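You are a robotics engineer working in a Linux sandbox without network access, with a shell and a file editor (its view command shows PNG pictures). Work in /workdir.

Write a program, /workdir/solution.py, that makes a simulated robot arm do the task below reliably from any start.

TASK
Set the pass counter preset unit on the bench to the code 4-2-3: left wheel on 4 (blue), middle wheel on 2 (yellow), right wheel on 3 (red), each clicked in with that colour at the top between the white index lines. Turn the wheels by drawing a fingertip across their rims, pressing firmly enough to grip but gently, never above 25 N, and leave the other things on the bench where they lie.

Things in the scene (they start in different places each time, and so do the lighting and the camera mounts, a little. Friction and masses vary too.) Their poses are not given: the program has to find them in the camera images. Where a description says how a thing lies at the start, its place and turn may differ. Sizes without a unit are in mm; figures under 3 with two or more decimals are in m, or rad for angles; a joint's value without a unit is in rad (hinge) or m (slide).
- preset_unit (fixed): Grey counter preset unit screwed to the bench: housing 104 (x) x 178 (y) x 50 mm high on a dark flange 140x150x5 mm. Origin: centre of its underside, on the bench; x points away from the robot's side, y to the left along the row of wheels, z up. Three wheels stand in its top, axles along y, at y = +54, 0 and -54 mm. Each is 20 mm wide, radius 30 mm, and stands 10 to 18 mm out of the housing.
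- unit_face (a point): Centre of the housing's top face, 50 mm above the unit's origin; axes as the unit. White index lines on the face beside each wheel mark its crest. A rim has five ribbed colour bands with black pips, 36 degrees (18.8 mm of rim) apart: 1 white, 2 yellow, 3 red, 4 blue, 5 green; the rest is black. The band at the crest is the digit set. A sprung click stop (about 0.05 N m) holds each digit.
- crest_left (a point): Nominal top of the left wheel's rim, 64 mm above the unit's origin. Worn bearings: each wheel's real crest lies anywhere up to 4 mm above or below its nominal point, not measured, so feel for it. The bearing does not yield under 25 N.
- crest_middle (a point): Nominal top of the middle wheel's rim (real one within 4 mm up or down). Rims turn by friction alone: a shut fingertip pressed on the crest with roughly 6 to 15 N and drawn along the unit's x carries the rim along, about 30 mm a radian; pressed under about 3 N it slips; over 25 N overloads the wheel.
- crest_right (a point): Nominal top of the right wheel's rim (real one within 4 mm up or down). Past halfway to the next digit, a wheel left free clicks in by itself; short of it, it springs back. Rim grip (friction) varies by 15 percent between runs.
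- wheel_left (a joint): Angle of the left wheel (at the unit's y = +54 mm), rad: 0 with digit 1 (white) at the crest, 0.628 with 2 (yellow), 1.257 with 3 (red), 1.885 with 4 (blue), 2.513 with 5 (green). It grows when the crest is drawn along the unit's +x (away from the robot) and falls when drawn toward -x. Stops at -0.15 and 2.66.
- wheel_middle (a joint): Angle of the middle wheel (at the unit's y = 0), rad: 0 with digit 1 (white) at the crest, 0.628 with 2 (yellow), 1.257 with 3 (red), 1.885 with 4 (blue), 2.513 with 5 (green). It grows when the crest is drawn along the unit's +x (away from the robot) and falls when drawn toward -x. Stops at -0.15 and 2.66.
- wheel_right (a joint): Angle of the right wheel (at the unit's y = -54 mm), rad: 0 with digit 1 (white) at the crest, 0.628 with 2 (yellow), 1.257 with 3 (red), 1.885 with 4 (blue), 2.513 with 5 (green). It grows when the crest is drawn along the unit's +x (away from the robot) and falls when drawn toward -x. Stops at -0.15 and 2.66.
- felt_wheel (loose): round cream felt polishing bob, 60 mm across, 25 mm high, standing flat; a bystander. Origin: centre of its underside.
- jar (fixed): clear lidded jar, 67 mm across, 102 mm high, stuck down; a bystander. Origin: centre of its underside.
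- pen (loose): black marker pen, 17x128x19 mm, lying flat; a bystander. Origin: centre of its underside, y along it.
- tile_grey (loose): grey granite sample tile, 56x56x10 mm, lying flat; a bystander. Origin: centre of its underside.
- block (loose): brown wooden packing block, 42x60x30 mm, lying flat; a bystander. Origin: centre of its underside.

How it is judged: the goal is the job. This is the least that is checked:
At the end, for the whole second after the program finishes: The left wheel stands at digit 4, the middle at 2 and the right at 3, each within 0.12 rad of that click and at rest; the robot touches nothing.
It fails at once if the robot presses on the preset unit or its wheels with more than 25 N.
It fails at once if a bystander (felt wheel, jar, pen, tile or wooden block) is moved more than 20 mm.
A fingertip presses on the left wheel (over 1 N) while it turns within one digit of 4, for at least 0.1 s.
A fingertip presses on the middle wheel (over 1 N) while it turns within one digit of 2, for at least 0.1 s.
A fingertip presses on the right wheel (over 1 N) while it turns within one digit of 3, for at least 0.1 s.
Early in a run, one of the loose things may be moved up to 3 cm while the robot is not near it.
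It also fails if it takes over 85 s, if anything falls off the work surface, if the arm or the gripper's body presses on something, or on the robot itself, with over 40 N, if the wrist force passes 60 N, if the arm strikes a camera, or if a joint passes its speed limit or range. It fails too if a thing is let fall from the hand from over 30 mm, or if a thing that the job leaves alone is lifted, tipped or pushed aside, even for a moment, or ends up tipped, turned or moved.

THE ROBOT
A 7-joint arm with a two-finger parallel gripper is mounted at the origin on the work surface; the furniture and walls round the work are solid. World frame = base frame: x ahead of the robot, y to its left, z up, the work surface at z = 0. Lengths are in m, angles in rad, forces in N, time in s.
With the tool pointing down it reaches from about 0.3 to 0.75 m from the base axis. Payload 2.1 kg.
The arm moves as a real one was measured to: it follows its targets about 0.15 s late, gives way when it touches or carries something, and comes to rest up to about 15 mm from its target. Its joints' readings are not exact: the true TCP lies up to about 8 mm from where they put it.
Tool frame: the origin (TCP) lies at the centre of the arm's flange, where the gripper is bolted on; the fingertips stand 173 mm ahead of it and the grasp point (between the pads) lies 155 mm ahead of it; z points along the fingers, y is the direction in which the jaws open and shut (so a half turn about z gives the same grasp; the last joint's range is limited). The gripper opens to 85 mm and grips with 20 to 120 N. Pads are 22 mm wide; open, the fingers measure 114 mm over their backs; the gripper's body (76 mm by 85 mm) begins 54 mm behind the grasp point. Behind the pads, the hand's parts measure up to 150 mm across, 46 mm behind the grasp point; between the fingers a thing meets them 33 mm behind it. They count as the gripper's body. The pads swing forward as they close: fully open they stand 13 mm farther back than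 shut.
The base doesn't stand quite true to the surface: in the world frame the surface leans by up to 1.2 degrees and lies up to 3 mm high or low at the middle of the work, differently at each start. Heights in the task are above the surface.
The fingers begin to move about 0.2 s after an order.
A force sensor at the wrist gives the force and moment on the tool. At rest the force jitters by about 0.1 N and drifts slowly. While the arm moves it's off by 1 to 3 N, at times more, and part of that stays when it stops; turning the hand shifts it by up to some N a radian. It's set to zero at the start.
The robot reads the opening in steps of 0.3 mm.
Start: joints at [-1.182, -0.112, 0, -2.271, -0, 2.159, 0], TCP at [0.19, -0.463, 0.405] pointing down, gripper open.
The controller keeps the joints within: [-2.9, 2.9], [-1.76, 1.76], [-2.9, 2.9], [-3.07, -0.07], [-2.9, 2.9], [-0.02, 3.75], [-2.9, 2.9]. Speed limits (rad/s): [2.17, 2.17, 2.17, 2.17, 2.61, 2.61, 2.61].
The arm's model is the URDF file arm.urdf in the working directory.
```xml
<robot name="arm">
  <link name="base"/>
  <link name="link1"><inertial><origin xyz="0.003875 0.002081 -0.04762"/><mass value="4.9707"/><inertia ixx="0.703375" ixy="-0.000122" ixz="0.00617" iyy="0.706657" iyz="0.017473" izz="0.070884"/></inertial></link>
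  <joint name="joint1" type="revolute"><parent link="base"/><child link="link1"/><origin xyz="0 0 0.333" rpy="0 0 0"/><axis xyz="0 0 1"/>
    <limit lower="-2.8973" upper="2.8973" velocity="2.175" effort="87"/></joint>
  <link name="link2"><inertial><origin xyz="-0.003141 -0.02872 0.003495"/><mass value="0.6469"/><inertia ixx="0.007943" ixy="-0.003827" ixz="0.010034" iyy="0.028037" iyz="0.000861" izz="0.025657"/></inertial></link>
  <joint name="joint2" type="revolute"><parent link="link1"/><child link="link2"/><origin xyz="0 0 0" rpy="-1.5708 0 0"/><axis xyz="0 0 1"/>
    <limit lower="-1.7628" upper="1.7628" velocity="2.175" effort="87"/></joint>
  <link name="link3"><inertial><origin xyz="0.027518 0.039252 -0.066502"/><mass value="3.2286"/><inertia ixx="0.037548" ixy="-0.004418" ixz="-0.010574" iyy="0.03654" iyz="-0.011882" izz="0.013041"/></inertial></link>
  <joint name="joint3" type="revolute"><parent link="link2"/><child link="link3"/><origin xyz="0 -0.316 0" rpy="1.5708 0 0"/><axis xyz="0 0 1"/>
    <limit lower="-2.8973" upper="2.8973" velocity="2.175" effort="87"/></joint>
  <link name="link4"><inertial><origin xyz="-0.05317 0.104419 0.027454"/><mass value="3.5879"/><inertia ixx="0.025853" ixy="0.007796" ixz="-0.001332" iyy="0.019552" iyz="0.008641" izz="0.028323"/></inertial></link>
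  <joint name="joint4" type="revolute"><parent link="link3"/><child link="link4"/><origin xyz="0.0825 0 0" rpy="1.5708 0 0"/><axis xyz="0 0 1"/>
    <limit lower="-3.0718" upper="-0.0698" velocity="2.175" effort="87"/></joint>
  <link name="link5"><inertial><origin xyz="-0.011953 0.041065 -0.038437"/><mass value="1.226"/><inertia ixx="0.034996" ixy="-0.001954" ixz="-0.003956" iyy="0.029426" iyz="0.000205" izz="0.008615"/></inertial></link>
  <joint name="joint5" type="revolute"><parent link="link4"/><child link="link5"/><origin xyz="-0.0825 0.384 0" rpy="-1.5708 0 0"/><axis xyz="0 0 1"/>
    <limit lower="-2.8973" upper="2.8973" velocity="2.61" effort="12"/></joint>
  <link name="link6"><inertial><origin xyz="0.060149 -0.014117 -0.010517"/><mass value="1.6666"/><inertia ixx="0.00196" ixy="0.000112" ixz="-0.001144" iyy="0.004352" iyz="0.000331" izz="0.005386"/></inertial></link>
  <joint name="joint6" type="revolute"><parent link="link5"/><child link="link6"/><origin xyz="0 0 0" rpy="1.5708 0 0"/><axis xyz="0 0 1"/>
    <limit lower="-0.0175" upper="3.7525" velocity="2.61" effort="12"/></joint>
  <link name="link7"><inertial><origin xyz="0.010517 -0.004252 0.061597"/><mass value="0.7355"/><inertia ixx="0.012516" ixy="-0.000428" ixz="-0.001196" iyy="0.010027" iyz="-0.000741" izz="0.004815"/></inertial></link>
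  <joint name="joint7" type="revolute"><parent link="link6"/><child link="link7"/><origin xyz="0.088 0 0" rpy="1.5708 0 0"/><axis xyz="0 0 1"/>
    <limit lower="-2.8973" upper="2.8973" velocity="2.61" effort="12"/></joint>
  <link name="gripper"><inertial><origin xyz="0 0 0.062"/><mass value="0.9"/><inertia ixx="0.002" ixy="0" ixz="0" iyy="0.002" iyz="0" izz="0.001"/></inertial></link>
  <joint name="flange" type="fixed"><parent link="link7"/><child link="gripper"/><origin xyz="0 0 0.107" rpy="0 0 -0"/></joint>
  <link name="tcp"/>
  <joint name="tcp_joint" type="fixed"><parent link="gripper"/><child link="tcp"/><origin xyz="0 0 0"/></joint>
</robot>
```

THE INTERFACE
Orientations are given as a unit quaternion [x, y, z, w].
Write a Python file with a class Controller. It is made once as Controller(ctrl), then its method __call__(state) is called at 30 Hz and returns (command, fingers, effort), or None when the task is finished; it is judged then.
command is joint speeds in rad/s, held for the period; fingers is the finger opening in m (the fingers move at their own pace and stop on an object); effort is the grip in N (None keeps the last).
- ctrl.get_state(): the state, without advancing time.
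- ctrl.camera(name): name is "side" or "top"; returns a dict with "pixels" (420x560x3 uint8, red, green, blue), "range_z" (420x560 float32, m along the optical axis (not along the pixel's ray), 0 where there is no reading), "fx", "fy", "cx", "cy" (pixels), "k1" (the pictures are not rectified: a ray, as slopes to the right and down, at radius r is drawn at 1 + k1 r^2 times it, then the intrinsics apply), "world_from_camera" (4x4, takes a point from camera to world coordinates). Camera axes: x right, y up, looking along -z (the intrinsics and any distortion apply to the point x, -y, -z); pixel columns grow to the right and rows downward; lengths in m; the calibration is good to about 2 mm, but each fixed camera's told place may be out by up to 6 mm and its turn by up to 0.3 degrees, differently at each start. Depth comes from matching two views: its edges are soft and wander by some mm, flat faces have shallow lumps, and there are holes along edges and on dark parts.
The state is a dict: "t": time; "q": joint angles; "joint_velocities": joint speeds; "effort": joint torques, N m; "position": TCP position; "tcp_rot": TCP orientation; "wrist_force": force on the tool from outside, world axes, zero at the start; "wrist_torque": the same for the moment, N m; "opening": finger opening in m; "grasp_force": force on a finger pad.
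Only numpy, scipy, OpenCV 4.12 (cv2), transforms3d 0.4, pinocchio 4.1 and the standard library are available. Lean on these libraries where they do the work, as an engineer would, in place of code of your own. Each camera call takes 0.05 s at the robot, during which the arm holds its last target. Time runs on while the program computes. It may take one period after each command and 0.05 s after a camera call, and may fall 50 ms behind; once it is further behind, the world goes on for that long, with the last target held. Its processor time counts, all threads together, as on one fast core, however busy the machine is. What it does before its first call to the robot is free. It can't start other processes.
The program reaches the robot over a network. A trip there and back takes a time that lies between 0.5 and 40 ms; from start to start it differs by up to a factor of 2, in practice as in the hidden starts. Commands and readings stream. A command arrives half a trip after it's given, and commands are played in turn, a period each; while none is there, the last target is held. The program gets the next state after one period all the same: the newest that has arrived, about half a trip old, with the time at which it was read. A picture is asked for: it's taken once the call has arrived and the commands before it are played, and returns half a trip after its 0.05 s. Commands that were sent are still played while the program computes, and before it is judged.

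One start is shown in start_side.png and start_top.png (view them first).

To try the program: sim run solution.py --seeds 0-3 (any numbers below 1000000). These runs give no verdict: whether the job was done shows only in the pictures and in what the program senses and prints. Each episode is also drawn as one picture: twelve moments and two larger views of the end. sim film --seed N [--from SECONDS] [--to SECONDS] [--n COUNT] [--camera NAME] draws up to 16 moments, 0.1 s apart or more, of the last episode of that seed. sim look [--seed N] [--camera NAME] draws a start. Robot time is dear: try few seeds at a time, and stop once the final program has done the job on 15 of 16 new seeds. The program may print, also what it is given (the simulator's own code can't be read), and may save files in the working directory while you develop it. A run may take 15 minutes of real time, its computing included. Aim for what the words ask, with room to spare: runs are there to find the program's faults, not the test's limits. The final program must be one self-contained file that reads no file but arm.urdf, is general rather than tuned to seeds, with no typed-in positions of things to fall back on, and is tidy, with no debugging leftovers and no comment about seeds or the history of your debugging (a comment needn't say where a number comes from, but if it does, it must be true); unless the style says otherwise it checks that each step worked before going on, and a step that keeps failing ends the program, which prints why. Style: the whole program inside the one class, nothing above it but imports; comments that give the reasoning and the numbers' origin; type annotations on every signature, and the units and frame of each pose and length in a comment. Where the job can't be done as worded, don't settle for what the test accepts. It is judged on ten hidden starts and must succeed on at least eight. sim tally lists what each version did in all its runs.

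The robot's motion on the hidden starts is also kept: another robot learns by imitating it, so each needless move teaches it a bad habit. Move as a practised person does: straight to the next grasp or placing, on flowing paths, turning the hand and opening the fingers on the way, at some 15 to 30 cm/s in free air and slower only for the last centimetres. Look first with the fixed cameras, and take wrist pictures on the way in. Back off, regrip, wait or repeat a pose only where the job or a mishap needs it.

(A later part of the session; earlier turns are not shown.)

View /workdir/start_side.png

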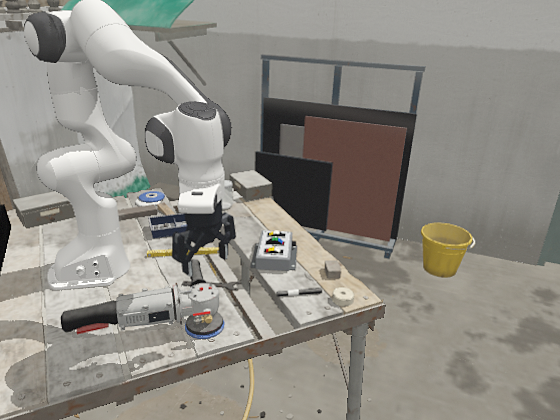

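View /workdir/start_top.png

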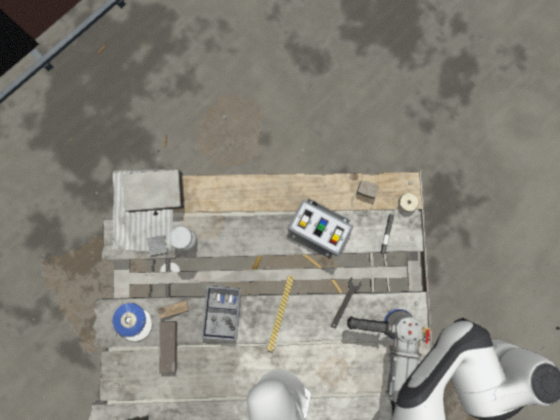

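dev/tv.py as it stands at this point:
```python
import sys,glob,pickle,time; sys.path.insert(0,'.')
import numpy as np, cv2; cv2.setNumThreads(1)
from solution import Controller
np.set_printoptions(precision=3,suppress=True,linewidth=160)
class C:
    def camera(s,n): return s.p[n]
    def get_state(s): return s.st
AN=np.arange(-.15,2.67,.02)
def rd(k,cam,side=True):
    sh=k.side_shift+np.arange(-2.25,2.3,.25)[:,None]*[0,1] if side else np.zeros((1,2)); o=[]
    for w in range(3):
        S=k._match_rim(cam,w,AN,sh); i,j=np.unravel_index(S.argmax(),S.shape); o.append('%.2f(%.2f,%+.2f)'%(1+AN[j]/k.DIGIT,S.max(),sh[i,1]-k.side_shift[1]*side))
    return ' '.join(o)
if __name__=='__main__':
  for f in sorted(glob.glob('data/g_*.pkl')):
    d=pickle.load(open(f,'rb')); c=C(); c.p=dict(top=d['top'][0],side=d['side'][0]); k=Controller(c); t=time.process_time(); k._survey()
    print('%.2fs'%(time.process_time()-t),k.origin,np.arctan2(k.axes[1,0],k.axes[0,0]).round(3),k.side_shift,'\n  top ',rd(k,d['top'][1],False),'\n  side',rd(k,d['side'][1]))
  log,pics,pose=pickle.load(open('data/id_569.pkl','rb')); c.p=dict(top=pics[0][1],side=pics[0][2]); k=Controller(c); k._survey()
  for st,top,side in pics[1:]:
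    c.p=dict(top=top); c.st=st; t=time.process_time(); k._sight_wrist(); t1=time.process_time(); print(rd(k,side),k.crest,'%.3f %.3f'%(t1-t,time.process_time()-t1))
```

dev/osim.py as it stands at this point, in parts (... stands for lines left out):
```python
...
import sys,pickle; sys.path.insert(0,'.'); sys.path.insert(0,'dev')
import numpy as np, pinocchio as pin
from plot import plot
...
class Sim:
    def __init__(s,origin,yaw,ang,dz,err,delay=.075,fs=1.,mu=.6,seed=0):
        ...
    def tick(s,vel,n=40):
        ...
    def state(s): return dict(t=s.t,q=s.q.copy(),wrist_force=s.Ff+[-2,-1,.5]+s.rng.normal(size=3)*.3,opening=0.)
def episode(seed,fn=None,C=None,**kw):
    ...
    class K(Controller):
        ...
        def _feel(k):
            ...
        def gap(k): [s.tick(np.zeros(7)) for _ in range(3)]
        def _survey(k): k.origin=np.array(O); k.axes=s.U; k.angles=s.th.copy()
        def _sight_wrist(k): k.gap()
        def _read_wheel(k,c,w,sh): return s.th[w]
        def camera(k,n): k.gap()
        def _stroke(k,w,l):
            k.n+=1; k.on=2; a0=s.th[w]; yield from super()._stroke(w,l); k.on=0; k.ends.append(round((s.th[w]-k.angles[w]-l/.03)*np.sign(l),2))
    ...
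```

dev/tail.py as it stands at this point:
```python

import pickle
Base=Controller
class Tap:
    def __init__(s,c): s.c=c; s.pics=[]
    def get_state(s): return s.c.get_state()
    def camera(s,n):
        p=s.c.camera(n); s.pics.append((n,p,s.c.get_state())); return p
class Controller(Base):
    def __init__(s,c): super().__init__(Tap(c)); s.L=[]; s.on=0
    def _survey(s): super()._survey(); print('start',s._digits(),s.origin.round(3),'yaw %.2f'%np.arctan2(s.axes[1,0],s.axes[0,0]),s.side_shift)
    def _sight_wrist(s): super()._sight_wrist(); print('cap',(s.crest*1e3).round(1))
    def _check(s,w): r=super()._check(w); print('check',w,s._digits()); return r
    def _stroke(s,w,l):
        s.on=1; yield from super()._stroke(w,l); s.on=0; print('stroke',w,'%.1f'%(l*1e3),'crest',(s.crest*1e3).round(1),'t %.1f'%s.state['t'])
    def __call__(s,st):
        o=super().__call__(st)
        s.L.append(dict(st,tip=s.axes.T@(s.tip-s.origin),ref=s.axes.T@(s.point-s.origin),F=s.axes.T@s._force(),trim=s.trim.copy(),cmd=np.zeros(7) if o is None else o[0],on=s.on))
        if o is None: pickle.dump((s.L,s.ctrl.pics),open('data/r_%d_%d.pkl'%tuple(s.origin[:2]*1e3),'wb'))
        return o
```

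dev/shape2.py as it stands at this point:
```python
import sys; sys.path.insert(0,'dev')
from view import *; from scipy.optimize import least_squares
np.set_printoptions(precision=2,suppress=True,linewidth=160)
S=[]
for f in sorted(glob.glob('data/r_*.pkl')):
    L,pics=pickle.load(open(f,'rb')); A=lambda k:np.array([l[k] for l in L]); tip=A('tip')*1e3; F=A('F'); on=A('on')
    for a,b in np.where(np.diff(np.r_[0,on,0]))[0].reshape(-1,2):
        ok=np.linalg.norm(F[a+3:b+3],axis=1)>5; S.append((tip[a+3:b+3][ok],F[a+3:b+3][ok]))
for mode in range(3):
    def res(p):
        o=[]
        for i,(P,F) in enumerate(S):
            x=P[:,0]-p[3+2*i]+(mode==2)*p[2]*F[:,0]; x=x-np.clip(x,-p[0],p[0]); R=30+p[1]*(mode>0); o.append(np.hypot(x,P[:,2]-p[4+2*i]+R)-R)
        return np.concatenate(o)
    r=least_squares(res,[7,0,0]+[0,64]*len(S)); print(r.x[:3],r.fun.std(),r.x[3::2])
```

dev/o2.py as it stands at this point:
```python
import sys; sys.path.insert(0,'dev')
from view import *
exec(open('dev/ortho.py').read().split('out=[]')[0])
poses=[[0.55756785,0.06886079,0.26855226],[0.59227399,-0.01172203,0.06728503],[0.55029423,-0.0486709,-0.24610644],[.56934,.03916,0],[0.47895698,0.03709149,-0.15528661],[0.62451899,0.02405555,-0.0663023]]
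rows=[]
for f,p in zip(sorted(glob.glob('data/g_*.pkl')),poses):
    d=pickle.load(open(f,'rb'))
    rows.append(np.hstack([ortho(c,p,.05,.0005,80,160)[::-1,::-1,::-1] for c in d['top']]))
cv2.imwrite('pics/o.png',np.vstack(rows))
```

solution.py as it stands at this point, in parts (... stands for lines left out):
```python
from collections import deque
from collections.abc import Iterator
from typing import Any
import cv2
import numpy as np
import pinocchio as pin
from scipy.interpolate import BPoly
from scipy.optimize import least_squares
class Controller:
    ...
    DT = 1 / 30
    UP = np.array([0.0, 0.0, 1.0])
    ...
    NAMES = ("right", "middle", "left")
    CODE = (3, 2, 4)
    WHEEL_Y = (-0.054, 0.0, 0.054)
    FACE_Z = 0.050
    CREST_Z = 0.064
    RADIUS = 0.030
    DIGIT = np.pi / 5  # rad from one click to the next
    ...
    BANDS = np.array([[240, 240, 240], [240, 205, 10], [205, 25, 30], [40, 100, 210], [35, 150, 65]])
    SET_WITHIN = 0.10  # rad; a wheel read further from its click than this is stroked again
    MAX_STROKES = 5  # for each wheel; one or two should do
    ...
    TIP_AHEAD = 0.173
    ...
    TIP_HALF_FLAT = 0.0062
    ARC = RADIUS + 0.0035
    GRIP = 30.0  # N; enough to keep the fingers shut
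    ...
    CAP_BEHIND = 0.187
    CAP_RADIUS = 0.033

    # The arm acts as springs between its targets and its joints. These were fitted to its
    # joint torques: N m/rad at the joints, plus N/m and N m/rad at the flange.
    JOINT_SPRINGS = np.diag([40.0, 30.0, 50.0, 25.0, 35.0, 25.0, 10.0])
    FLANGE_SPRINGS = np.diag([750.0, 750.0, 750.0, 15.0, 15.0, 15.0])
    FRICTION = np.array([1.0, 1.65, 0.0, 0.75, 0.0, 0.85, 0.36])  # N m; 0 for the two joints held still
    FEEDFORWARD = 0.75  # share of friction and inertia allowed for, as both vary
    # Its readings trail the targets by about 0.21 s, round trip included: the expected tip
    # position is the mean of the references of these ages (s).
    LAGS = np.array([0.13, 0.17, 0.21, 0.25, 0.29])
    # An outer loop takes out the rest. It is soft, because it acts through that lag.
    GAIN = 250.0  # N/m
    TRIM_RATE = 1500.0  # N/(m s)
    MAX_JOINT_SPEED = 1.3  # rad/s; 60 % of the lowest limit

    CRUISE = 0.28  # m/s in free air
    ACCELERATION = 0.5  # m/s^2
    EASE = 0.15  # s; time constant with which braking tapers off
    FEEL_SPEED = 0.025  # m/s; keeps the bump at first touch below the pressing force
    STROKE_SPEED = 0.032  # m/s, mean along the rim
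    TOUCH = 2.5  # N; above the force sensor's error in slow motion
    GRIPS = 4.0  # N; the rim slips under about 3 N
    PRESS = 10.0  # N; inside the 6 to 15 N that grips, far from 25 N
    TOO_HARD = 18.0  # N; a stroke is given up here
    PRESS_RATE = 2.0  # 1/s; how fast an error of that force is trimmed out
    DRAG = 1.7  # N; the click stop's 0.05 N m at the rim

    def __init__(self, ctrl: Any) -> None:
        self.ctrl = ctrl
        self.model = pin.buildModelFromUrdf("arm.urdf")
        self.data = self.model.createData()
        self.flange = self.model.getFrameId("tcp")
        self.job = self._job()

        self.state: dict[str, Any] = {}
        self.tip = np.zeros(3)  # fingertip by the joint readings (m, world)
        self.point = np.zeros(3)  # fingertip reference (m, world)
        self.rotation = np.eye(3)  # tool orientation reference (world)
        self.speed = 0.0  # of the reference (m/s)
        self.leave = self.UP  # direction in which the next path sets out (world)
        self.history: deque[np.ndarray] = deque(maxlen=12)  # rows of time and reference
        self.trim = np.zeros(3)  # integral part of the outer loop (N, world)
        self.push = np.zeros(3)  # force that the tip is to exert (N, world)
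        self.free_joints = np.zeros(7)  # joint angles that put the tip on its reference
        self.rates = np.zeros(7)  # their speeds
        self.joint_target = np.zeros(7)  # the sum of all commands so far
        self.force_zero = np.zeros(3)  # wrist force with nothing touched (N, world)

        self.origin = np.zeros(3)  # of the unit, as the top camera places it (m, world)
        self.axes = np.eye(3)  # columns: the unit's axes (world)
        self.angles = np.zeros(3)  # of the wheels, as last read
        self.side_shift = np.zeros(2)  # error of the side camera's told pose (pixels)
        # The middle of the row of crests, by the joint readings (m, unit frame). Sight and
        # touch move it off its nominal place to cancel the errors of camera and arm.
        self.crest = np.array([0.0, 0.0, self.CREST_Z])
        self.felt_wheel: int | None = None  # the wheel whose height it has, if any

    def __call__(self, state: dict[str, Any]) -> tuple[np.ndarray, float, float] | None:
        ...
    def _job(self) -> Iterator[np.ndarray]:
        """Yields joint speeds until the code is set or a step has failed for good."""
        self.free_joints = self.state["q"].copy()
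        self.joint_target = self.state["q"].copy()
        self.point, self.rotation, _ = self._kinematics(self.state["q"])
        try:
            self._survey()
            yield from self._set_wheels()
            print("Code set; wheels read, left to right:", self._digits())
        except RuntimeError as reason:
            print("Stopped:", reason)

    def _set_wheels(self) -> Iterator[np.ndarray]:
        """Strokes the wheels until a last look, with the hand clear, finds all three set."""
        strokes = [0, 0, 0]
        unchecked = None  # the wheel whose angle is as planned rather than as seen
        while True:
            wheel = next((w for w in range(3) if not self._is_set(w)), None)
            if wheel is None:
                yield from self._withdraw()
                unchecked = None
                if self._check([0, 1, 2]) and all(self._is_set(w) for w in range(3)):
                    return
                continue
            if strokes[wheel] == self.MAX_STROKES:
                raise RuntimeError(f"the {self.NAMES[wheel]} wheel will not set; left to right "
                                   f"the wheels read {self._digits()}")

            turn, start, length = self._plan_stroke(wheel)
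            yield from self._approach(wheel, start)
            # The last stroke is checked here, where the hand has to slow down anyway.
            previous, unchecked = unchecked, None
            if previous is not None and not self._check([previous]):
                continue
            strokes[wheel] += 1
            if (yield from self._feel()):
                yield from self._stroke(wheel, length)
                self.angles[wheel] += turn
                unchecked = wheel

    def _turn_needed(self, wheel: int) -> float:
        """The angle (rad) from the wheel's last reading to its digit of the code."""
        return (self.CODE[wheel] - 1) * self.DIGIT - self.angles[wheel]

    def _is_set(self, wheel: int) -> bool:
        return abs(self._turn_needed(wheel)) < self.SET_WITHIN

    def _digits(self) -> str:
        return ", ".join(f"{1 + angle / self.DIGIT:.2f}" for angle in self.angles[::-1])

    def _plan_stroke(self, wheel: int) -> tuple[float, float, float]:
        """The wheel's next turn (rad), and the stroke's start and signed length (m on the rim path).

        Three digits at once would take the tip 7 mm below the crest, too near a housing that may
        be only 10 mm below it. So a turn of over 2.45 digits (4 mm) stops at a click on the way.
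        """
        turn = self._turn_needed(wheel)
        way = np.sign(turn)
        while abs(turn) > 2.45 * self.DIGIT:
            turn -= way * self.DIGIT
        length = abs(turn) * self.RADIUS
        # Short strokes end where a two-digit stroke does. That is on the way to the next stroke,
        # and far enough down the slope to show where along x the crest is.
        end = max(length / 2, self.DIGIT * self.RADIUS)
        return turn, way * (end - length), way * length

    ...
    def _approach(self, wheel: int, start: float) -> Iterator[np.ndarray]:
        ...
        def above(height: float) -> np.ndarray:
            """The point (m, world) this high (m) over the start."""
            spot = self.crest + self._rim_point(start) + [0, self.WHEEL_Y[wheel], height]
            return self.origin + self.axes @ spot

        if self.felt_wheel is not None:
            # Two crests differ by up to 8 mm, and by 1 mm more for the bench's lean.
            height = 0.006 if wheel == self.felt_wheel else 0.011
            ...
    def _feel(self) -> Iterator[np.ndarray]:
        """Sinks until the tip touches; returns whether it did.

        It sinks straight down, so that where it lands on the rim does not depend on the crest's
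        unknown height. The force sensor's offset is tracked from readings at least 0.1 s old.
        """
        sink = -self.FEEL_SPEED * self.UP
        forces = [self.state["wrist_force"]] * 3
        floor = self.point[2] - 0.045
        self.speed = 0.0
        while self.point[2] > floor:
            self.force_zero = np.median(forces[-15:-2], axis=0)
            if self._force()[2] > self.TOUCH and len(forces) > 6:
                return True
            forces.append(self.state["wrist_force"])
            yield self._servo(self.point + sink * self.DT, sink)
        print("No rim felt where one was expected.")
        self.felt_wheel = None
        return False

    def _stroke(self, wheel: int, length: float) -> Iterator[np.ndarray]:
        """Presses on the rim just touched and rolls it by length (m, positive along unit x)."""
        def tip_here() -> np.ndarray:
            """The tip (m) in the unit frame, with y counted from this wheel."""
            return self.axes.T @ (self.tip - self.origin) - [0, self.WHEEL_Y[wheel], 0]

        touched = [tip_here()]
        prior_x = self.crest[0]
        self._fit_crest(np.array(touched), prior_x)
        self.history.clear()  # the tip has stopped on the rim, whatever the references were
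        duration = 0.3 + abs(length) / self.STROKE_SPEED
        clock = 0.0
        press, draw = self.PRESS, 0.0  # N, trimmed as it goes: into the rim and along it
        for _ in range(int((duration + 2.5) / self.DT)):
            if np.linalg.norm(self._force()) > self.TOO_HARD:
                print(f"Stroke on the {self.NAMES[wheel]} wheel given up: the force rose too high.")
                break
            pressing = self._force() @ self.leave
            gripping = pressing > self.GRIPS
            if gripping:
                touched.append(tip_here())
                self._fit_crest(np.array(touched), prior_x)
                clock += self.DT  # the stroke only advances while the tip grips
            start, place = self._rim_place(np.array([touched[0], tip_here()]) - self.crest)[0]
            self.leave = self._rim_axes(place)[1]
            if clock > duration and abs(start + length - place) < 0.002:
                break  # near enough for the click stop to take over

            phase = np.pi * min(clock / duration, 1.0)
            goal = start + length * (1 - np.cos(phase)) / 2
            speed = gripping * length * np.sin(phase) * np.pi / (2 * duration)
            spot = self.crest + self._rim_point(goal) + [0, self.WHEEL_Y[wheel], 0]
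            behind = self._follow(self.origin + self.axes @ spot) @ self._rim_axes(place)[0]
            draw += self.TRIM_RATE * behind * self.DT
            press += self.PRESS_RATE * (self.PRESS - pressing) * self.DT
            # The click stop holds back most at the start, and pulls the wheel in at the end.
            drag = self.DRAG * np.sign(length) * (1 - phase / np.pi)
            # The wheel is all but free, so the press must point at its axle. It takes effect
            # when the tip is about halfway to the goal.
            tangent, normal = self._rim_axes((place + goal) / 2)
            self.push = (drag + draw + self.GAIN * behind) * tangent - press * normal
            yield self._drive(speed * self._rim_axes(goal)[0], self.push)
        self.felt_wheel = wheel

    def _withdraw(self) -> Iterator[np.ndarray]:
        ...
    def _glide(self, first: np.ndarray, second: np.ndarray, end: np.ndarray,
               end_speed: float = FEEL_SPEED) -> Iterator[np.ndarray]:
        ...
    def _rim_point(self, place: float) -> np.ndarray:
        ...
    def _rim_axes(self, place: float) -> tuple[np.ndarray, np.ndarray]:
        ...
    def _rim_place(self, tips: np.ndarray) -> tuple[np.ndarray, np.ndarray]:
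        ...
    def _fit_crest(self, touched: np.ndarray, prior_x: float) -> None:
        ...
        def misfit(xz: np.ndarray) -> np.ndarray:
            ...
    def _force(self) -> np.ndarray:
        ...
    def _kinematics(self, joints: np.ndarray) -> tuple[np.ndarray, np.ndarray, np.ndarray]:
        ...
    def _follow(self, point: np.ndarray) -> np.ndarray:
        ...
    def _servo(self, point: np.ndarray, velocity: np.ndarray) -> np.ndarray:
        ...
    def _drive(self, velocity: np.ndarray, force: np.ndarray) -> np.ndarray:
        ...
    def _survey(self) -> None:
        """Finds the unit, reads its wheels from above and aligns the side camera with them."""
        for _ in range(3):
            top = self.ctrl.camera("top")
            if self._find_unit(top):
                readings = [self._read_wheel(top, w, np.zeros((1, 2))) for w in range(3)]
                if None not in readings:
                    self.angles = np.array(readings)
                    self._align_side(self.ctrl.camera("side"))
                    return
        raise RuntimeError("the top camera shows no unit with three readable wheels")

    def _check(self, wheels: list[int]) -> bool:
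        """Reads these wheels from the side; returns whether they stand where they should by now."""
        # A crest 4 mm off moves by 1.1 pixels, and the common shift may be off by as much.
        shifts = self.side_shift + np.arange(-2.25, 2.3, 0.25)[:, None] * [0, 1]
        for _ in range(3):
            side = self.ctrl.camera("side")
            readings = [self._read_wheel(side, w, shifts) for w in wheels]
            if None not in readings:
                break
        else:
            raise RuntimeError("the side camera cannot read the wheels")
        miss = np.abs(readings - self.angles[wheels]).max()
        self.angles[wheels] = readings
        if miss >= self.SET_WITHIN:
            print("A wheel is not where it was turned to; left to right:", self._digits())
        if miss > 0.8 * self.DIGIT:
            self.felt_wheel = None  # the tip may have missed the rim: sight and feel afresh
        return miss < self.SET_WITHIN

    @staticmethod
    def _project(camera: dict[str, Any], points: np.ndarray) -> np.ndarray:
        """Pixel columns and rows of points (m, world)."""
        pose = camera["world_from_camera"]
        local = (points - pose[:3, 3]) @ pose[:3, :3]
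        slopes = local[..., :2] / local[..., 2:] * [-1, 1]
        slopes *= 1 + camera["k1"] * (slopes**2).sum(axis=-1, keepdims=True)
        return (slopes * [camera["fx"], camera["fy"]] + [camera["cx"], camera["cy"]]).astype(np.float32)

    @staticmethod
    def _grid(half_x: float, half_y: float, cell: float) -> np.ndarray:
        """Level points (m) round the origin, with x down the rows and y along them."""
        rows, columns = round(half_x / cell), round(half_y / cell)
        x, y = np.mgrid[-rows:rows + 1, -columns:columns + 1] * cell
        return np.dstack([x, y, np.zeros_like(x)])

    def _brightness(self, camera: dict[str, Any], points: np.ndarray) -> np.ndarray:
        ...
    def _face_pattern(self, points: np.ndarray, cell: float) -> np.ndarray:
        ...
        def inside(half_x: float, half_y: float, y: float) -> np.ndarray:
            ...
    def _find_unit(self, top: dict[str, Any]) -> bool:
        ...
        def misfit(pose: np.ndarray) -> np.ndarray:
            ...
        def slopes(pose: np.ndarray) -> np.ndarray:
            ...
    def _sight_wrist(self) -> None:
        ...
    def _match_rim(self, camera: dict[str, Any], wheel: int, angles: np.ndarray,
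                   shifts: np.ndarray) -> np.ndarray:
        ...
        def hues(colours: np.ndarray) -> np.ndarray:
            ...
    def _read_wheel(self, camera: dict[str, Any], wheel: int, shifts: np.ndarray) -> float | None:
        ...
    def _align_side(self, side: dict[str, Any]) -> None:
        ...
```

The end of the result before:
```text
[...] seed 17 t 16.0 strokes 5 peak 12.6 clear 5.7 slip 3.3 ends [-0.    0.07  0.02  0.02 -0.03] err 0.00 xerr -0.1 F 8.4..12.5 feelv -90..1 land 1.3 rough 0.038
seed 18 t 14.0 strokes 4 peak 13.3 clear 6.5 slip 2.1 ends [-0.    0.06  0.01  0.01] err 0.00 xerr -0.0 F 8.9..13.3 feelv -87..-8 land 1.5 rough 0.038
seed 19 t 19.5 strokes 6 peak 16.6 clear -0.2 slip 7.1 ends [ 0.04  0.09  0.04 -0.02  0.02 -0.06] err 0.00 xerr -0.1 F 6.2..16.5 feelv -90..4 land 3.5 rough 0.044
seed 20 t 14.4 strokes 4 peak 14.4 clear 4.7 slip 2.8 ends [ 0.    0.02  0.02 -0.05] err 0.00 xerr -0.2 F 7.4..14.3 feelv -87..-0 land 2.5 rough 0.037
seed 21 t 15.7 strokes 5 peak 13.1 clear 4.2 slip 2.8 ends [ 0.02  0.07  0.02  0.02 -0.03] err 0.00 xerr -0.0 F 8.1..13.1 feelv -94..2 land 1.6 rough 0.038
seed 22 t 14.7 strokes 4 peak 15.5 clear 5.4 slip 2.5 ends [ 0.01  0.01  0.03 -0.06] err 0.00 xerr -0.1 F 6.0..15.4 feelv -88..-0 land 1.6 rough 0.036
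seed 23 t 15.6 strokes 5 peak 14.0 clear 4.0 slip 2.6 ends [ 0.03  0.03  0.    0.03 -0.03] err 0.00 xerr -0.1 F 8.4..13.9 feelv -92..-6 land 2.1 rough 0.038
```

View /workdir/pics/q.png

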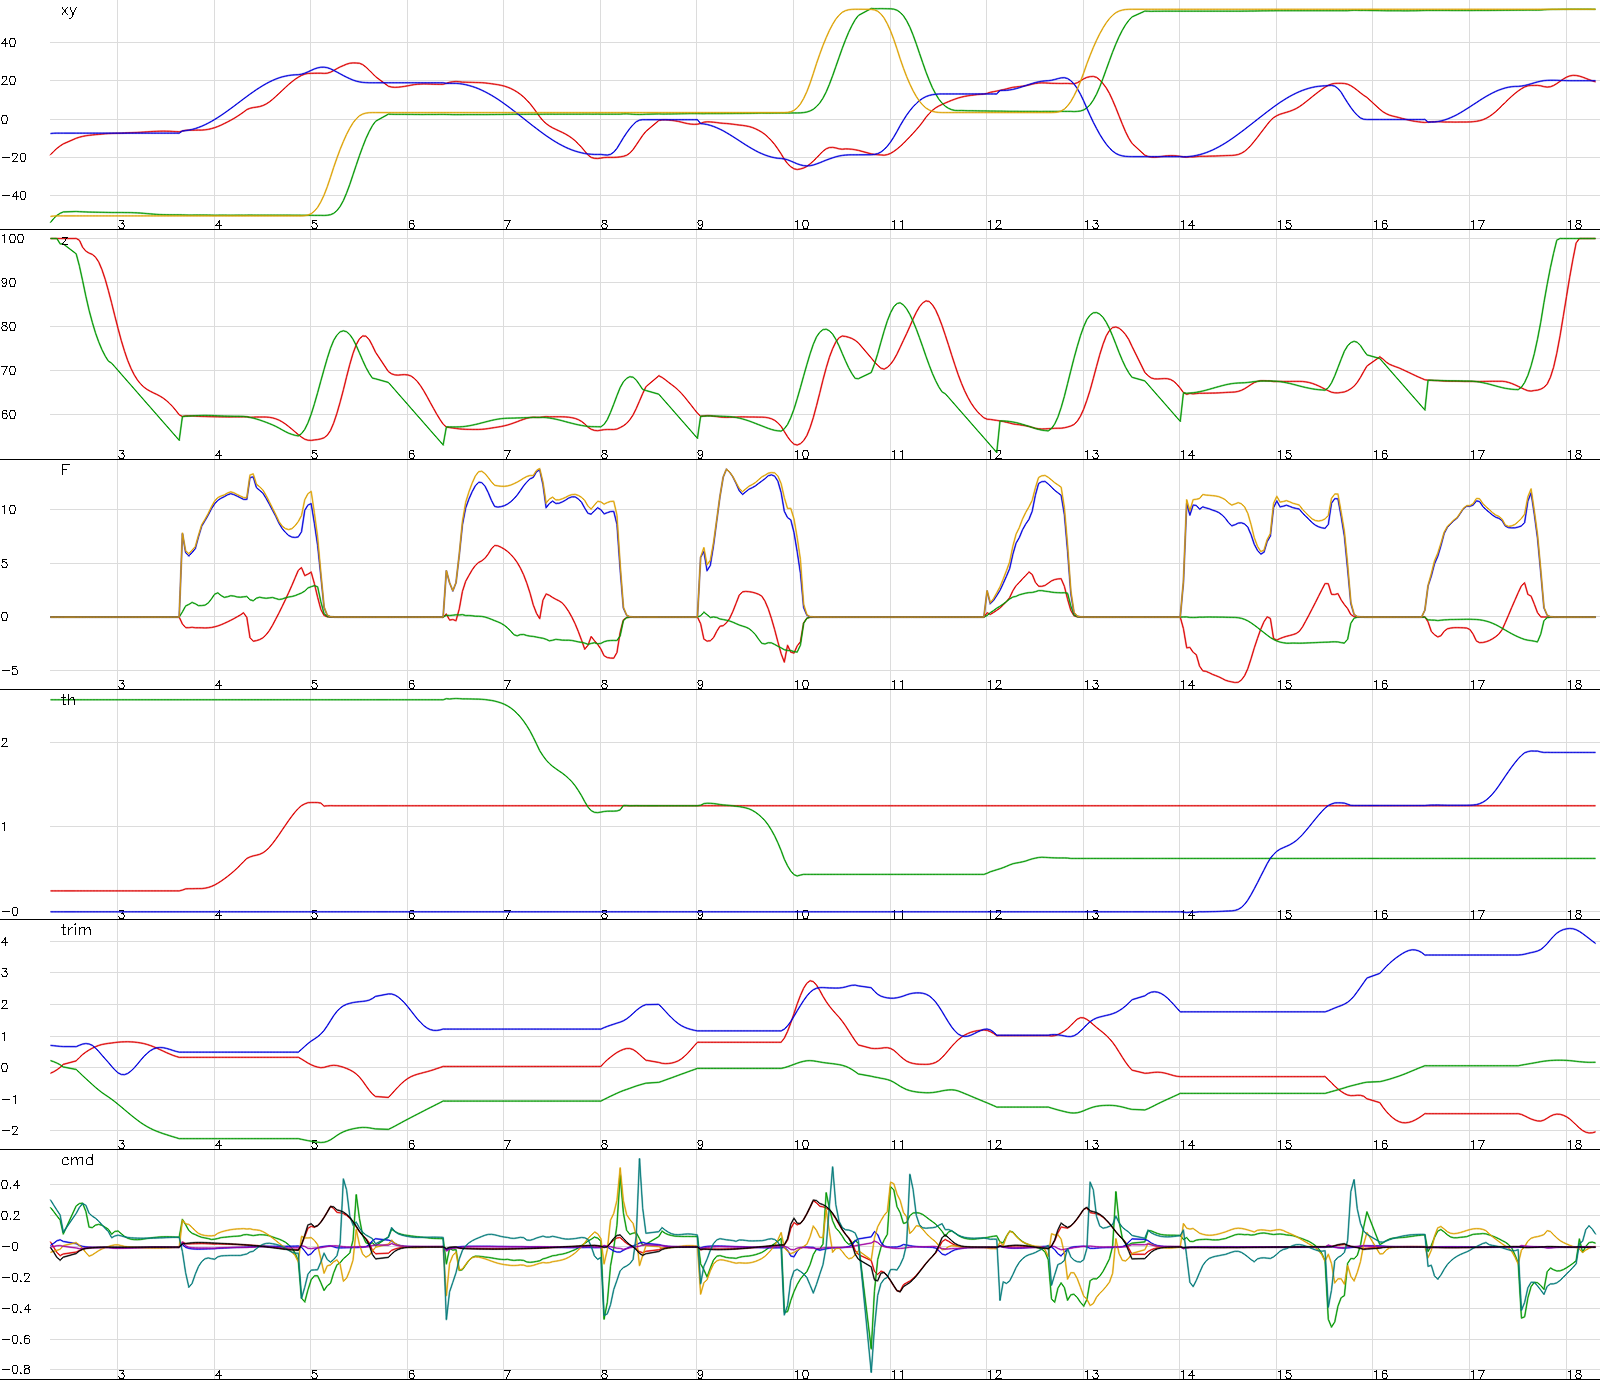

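```bash
cd /workdir; python - <<'E'
s=open('solution.py').read()
def rep(a,b):
    global s
    assert s.count(a)==1,a
    s=s.replace(a,b)
def between(a,b,new):
    global s
    i=s.index(a); j=s.index(b,i); s=s[:i]+new+s[j:]
between("        # Short strokes end","        return turn,",'''        # Strokes are centred on the crest, but the first ends at least 19 mm past it: the slope
        # there shows where along x the crest is.
        end = length / 2 if self.felt_wheel is not None else max(length / 2, 0.019)
''')
between("            # The click stop holds back","            self.push = (drag",'''            # The push takes effect when the tip is about halfway to the goal. The wheel is all but
            # free, so the press must point at its axle. The click stop holds the wheel back on
            # leaving a digit and draws it on towards the next.
            due = (place + goal) / 2
            tangent, normal = self._rim_axes(due)
            digits_left = np.clip((start + length - due) * way, 1e-4, abs(length) - 5e-4) / (self.RADIUS * self.DIGIT)
            drag = way * (self.BEARING + self.CLICK * (2 * (digits_left % 1) - 1))
''')
rep("        clock = 0.0\n","        way, clock = np.sign(length), 0.0\n")
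rep("    DRAG = 1.7  # N; the click stop's 0.05 N m at the rim\n","    CLICK = 1.7  # N; the click stop's 0.05 N m at the rim\n    BEARING = 0.7  # N; the wheel's friction at the rim, as measured under that press\n    T0 = 0.4\n    STILL = 0.02\n    DRAW_RATE = 1500\n")
rep("duration = 0.3 +","duration = self.T0 +")
rep("draw += self.TRIM_RATE","draw += self.DRAW_RATE")
rep("            if clock > duration and abs(start + length - place) < 0.002:","            slow = np.linalg.norm(touched[-1] - touched[-3:][0]) < self.STILL * 2 * self.DT\n            if clock > duration and slow and abs(start + length - place) < 0.002:")
open('solution.py','w').write(s)
s=open('dev/osim.py').read()
rep("yield from super()._stroke(w,l); k.on=0;","g=k.angles[w]+l/.03\n            for x in super()._stroke(w,l):\n                k.over=max(k.over,(s.th[w]-g)*np.sign(l)); yield x\n            k.on=0;")
rep("n=0; on=0","n=0; on=0; over=0")
rep("    ex=' F","    ex=' over %.2f'%k.over+' F")
open('dev/osim.py','w').write(s)
E
cat > dev/sum.sh <<'E'
export OMP_NUM_THREADS=1
for k in "$@"; do python dev/osim.py ${N:-24} "$k" > /tmp/o.txt; echo "$k redo=$(grep -c '^A wheel' /tmp/o.txt) stop=$(grep -ciE 'stopped|given up' /tmp/o.txt)" $(python - <<'P'
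import re,numpy as np
T=[l for l in open('/tmp/o.txt') if l.startswith('seed')]
g=lambda p:np.array([float(re.search(p,l).group(1)) for l in T])
e=np.concatenate([np.array(re.search(r'\[(.*)\]',l).group(1).split(),float) for l in T])
print('t %.1f peak %.1f clear %.1f over %.2f/%.2f Fmin %.1f/%.1f ends %.2f..%.2f land %.1f rough %.3f'%(g(r' t (\S+)').mean(),g(r'peak (\S+)').max(),g(r'clear (\S+)').min(),g(r'over (\S+)').mean(),g(r'over (\S+)').max(),g(r' F (\d+\.\d)').mean(),g(r' F (\d+\.\d)').min(),e.min(),e.max(),g(r'land (\S+)').max(),g(r'rough (\S+)').mean()))
P
); done
E
bash dev/sum.sh "" "DRAW_RATE=600" "DRAW_RATE=600,GAIN=150" "DRAW_RATE=300,GAIN=250" "DRAW_RATE=600,T0=.6" "DRAW_RATE=600,T0=.6,FEEDFORWARD=.9" "DRAW_RATE=600,T0=.6,PRESS=9"  "DRAW_RATE=600,T0=.6,CLICK=1.2"
```

```text
 redo=0 stop=0 t 16.1 peak 15.7 clear 3.0 over 0.05/0.14 Fmin 8.1/6.5 ends -0.04..0.05 land 3.6 rough 0.039
DRAW_RATE=600 redo=0 stop=0 t 16.3 peak 15.1 clear 3.7 over 0.03/0.07 Fmin 8.0/6.4 ends -0.09..0.05 land 3.6 rough 0.039
DRAW_RATE=600,GAIN=150 redo=0 stop=0 t 16.8 peak 14.7 clear 3.4 over 0.03/0.10 Fmin 8.2/6.5 ends -0.11..0.07 land 4.1 rough 0.038
DRAW_RATE=300,GAIN=250 redo=0 stop=0 t 17.3 peak 14.9 clear 3.7 over 0.02/0.06 Fmin 8.2/6.4 ends -0.12..0.05 land 3.6 rough 0.037
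DRAW_RATE=600,T0=.6 redo=0 stop=0 t 17.6 peak 14.6 clear 3.9 over 0.02/0.08 Fmin 8.1/6.2 ends -0.09..0.02 land 4.0 rough 0.037
DRAW_RATE=600,T0=.6,FEEDFORWARD=.9 redo=0 stop=0 t 17.3 peak 14.6 clear 4.7 over 0.01/0.06 Fmin 8.3/7.1 ends -0.09..0.01 land 3.2 rough 0.041
DRAW_RATE=600,T0=.6,PRESS=9 redo=0 stop=0 t 17.6 peak 13.4 clear 4.1 over 0.02/0.07 Fmin 7.2/5.3 ends -0.10..0.02 land 4.1 rough 0.036
DRAW_RATE=600,T0=.6,CLICK=1.2 redo=0 stop=0 t 17.2 peak 14.7 clear 3.3 over 0.04/0.09 Fmin 8.2/6.8 ends -0.08..0.05 land 3.6 rough 0.036
```

```bash
cd /workdir; bash dev/sum.sh "DRAW_RATE=1000,FEEDFORWARD=.9,PRESS=9.5" "DRAW_RATE=1000,FEEDFORWARD=.9,PRESS=9.5,BEARING=1.0" "DRAW_RATE=1000,TRIM_RATE=1000,FEEDFORWARD=.9,PRESS=9.5,BEARING=1.0"  "DRAW_RATE=1000,TRIM_RATE=1000,FEEDFORWARD=.9,PRESS=9.5,BEARING=1.0,GAIN=350" "DRAW_RATE=1000,TRIM_RATE=1000,FEEDFORWARD=.9,PRESS=9.5,BEARING=1.0,STILL=.03"; OMP_NUM_THREADS=1 python -c "
import sys; sys.path.insert(0,'dev'); import osim
print(osim.episode(4,'pics/q.png',DRAW_RATE=1000,TRIM_RATE=1000,FEEDFORWARD=.9,PRESS=9.5,BEARING=1.0))"
```

View /workdir/pics/q.png

```text
DRAW_RATE=1000,FEEDFORWARD=.9,PRESS=9.5 redo=0 stop=0 t 16.0 peak 14.1 clear 3.8 over 0.03/0.08 Fmin 7.9/7.0 ends -0.07..0.05 land 3.1 rough 0.043
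DRAW_RATE=1000,FEEDFORWARD=.9,PRESS=9.5,BEARING=1.0 redo=0 stop=0 t 16.1 peak 14.1 clear 4.1 over 0.03/0.10 Fmin 7.8/6.9 ends -0.06..0.04 land 3.1 rough 0.044
DRAW_RATE=1000,TRIM_RATE=1000,FEEDFORWARD=.9,PRESS=9.5,BEARING=1.0 redo=0 stop=0 t 16.0 peak 13.9 clear 4.1 over 0.03/0.09 Fmin 8.1/6.7 ends -0.05..0.06 land 3.3 rough 0.043
DRAW_RATE=1000,TRIM_RATE=1000,FEEDFORWARD=.9,PRESS=9.5,BEARING=1.0,GAIN=350 redo=0 stop=0 t 16.0 peak 14.1 clear 4.4 over 0.04/0.11 Fmin 8.0/6.9 ends -0.08..0.06 land 3.0 rough 0.044
DRAW_RATE=1000,TRIM_RATE=1000,FEEDFORWARD=.9,PRESS=9.5,BEARING=1.0,STILL=.03 redo=0 stop=0 t 15.9 peak 13.9 clear 4.1 over 0.03/0.09 Fmin 8.0/6.7 ends -0.07..0.06 land 3.3 rough 0.044
Code set; wheels read, left to right: 3.99, 2.00, 3.00
seed 4 t 17.3 strokes 5 peak 13.1 clear 6.1 slip 2.5 ends [ 0.    0.   -0.    0.   -0.01] err 0.00 xerr -0.3 over 0.02 F 7.3..13.1 feelv -93..1 land 3.3 rough 0.044
```

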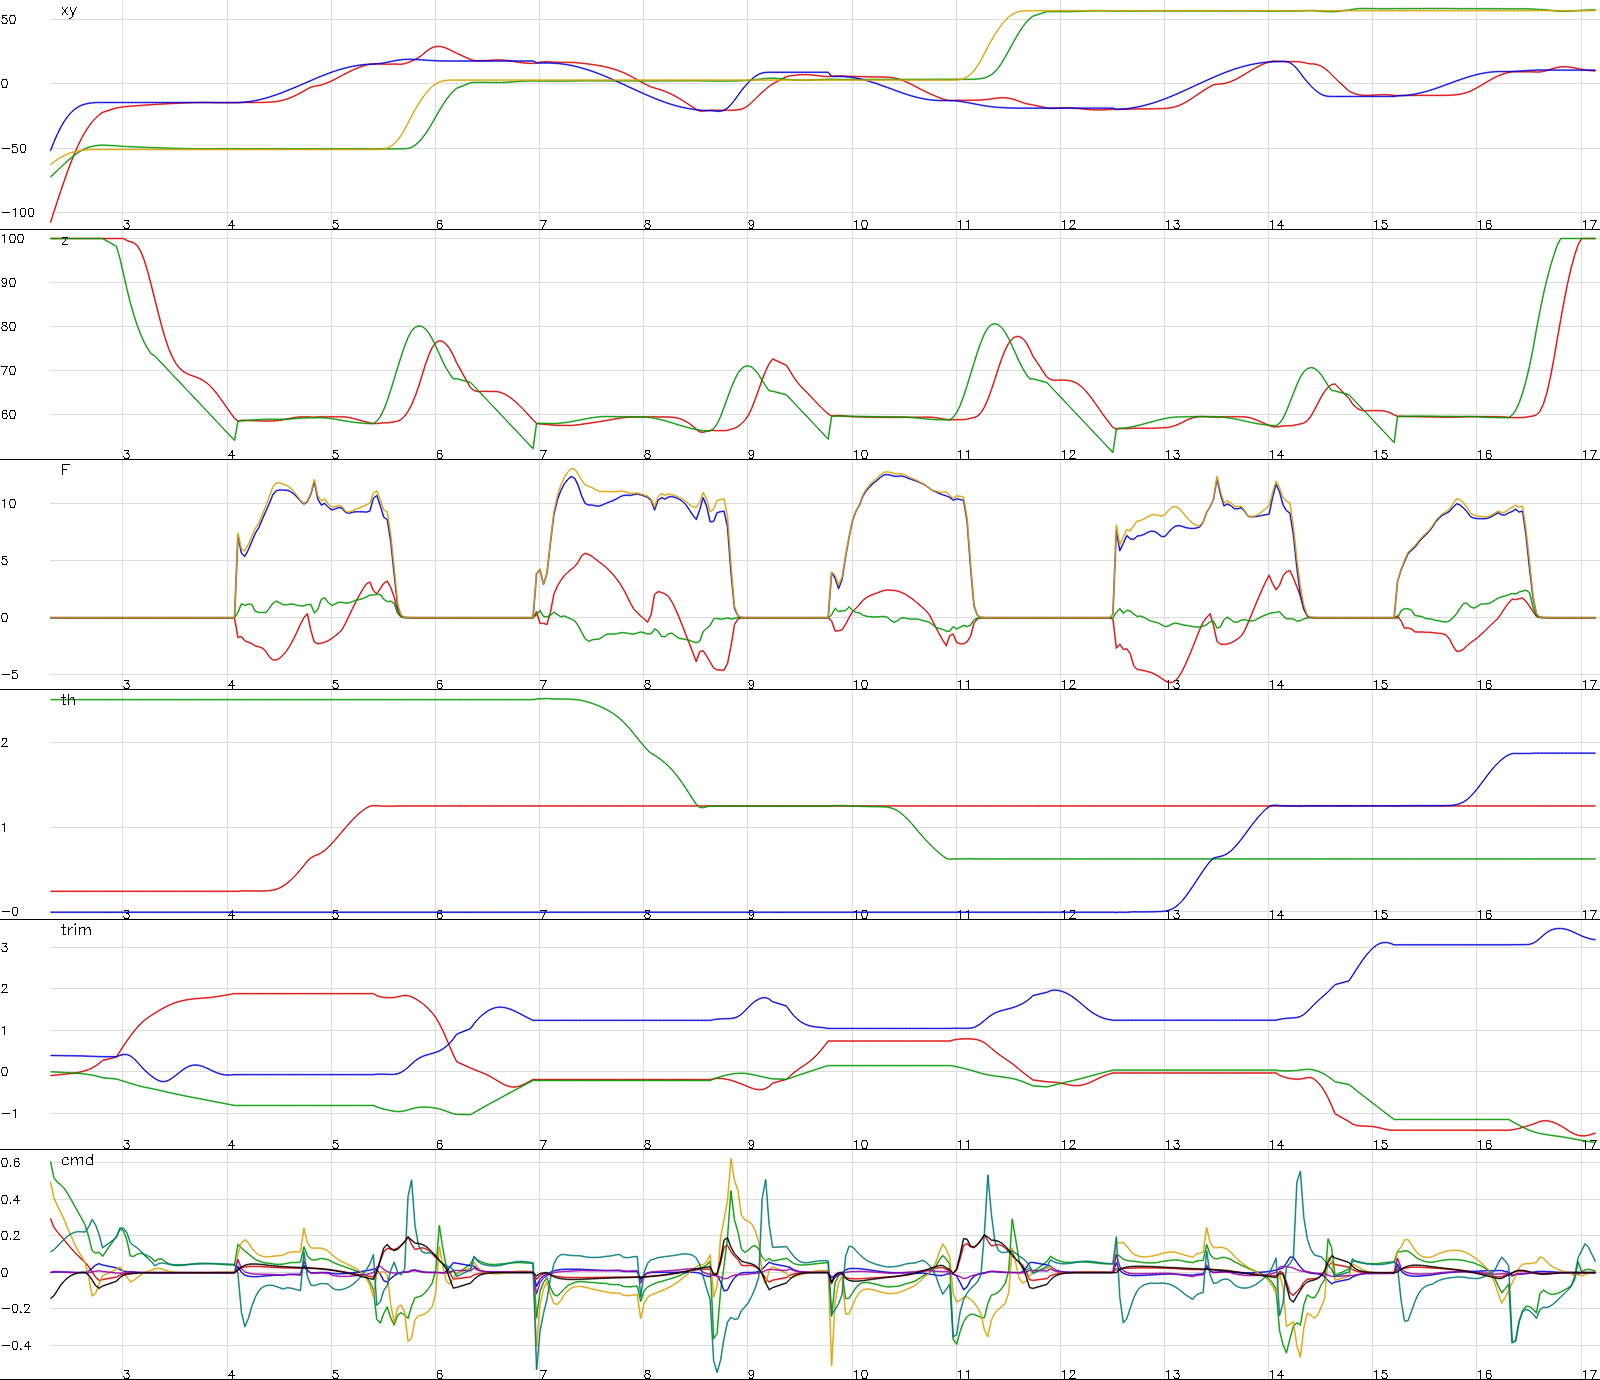

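```bash
cd /workdir; python - <<'E'
s=open('solution.py').read()
def rep(a,b):
    global s
    assert s.count(a)==1,a
    s=s.replace(a,b)
def between(a,b,new):
    global s
    i=s.index(a); j=s.index(b,i); s=s[:i]+new+s[j:]
rep("    T0 = 0.4\n    STILL = 0.02\n    DRAW_RATE = 1500\n",""); rep("self.T0","0.4"); rep("self.DRAW_RATE","self.TRIM_RATE"); rep("TRIM_RATE = 1500.0","TRIM_RATE = 1000.0")
rep("            slow = np.linalg.norm(touched[-1] - touched[-3:][0]) < self.STILL * 2 * self.DT\n","            slow = np.linalg.norm(touched[-1] - touched[-3:][0]) / (2 * self.DT) < 0.025\n")
rep("FEEDFORWARD = 0.75","FEEDFORWARD = 0.85"); rep("PRESS = 10.0 ","PRESS = 9.5 "); rep("BEARING = 0.7  # N; the wheel's friction at the rim, as measured under that press","BEARING = 0.9  # N; the wheel's friction at the rim, measured at 0.6 to 1 N")
between("            height = 0.006 if","            return\n",'''            arch = max(0.4 * np.linalg.norm(above(0.011) - self.point), 0.015)
            yield from self._glide(self.point + arch * self.leave, above(0.011 + arch), above(0.011))
''')
s=s.replace("self.felt_wheel is not None","self.crest_felt").replace("self.felt_wheel = None","self.crest_felt = False").replace("self.felt_wheel = wheel","self.crest_felt = True")
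rep("        self.felt_wheel: int | None = None  # the wheel whose height it has, if any\n","        self.crest_felt = False\n")
between("        miss = np.abs(readings","        if miss > 0.8",'''        print("Seen from the side:", self._describe(wheels, readings))
        angles = self._settled(readings)
        miss = np.abs(angles - self.angles[wheels]).max()
        self.angles[wheels] = angles
''')
rep("    @staticmethod\n    def _project",'''    def _settled(self, readings: list[float]) -> np.ndarray:
        """The angles (rad) that these readings stand for: near a click, a free wheel is in it."""
        clicks = np.round(np.array(readings) / self.DIGIT) * self.DIGIT
        return np.where(abs(readings - clicks) < self.SET_WITHIN, clicks, readings)

    @staticmethod
    def _project''')
rep("                    self.angles = np.array(readings)\n","                    print(\"Seen from above:\", self._describe([0, 1, 2], readings))\n                    self.angles = self._settled(readings)\n")
between("    def _digits","    def _plan_stroke",'''    def _describe(self, wheels: list[int], angles: list[float]) -> str:
        """These wheels' angles (rad) in words, as digits."""
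        return ", ".join(f"{self.NAMES[w]} {1 + a / self.DIGIT:.2f}" for w, a in zip(wheels, angles))

''')
rep('print("Code set; wheels read, left to right:", self._digits())','print("The code is set.")')
between('                raise RuntimeError(f"the {self.NAMES[wheel]} wheel will','\n            turn, start','                raise RuntimeError(f"the {self.NAMES[wheel]} wheel is not set after {strokes[wheel]} strokes")\n')
rep("if self._check([0, 1, 2]) and all(self._is_set(w) for w in range(3)):","self._check([0, 1, 2])\n                if all(self._is_set(w) for w in range(3)):")
open('solution.py','w').write(s)
s=open('dev/tail.py').read()
rep("'start',s._digits(),","'start',"); rep("    def _check(s,w): r=super()._check(w); print('check',w,s._digits()); return r\n","")
open('dev/tail.py','w').write(s)
E
sed -i "s/grep -c '^A wheel'/grep -c 'XX'/" dev/sum.sh
cat > dev/tv2.py <<'E'
import sys; sys.path.insert(0,'dev')
from tv import *
import io,contextlib
ims=[]
for f in sorted(glob.glob('data/r_*.pkl')):
    L,pics=pickle.load(open(f,'rb')); c=C(); c.p=dict(top=pics[0][1],side=pics[1][1]); k=Controller(c); k._survey(); print(f,k.side_shift); row=[]
    for n,p,st in pics[1:]:
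        if n=='side':
            print('   ',rd(k,p)); u,v=k._project(p,k.origin+[0,0,.06]).astype(int); row.append(cv2.resize(p['pixels'][v-22:v+18,u-26:u+26,::-1],None,fx=5,fy=5,interpolation=cv2.INTER_NEAREST))
    ims.append(np.hstack((row+[row[0]*0]*6)[:6]))
cv2.imwrite('pics/o.png',np.vstack(ims))
E
OMP_NUM_THREADS=1 python dev/tv2.py;  OMP_NUM_THREADS=1 python dev/tv.py | head -24
```

View /workdir/pics/o.png

```text
Seen from above: right 0.95, middle 4.99, left 1.94
data/r_550_-48.pkl [-1.333 -0.667]
    0.95(0.99,-0.50) 4.99(0.98,+0.25) 1.97(0.98,+0.25)
    2.99(0.97,-0.50) 4.99(0.96,+0.25) 1.97(0.98,+0.25)
    2.99(0.98,-0.50) 1.97(0.98,+0.25) 2.03(0.94,+0.25)
    2.99(0.98,-0.50) 1.97(0.98,+0.25) 3.98(0.96,+0.25)
Seen from above: right 1.97, middle 4.29, left 0.98
data/r_557_68.pkl [3.667 2.333]
    1.97(0.97,+0.50) 4.29(0.95,-0.25) 0.89(0.97,-0.75)
    2.96(0.93,+0.50) 4.29(0.93,-0.25) 0.89(0.94,-0.75)
    2.96(0.93,+0.50) 1.91(0.98,-0.75) 0.89(0.94,-0.75)
    2.96(0.93,+0.50) 1.91(0.98,-0.75) 4.01(0.93,+0.00)
Seen from above: right 1.40, middle 4.36, left 0.98
data/r_592_-11.pkl [0.667 1.667]
    1.43(0.96,+0.50) 4.33(0.96,-0.50) 1.02(0.94,+0.50)
    2.99(0.92,+0.75) 4.33(0.94,-0.50) 1.02(0.91,+0.50)
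    2.99(0.95,+0.75) 2.03(0.97,-0.25) 0.98(0.90,+0.25)
    2.99(0.95,+0.75) 2.07(0.97,-0.25) 4.01(0.84,+0.75)
Seen from above: right 1.97, middle 4.29, left 0.98
0.18s [0.557 0.069 0.   ] 0.269 [3.667 2.333] 
  top  1.97(0.98,+0.00) 4.29(0.99,+0.00) 0.98(0.98,+0.00) 
  side 1.97(0.97,+0.50) 4.29(0.95,-0.25) 0.89(0.97,-0.75)
Seen from above: right 1.40, middle 4.36, left 0.98
0.19s [ 0.592 -0.012  0.   ] 0.067 [0.667 1.667] 
  top  1.40(0.98,+0.00) 4.36(0.98,+0.00) 0.95(0.97,+0.00) 
  side 1.43(0.96,+0.50) 4.33(0.96,-0.50) 1.02(0.94,+0.50)
Seen from above: right 0.95, middle 4.99, left 1.94
0.17s [ 0.55  -0.049  0.   ] -0.247 [-1.333 -0.667] 
  top  0.95(0.99,+0.00) 4.99(0.98,+0.00) 1.94(0.98,+0.00) 
  side 0.95(0.99,-0.50) 4.99(0.98,+0.25) 1.97(0.98,+0.25)
Seen from above: right 1.97, middle 4.99, left 1.97
0.16s [0.569 0.039 0.   ] 0.0 [-1.667 -0.333] 
  top  1.97(0.99,+0.00) 4.99(0.98,+0.00) 1.97(0.99,+0.00) 
  side 1.97(0.98,-0.25) 4.96(0.88,+0.50) 1.97(0.98,+0.00)
Seen from above: right 1.94, middle 4.01, left 1.94
0.18s [0.479 0.037 0.   ] -0.153 [ 0.667 -0.333] 
  top  1.94(0.98,+0.00) 4.01(0.99,+0.00) 1.94(0.98,+0.00) 
  side 2.03(0.98,+0.00) 4.04(0.97,-1.00) 2.00(0.97,+0.75)
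Seen from above: right 1.27, middle 4.01, left 0.95
0.18s [0.624 0.024 0.   ] -0.067 [-0.667 -0.667] 
  top  1.27(0.99,+0.00) 4.01(0.97,+0.00) 0.95(0.95,+0.00) 
  side 1.37(0.98,-0.75) 4.04(0.95,+1.00) 1.02(0.94,+0.25)
```

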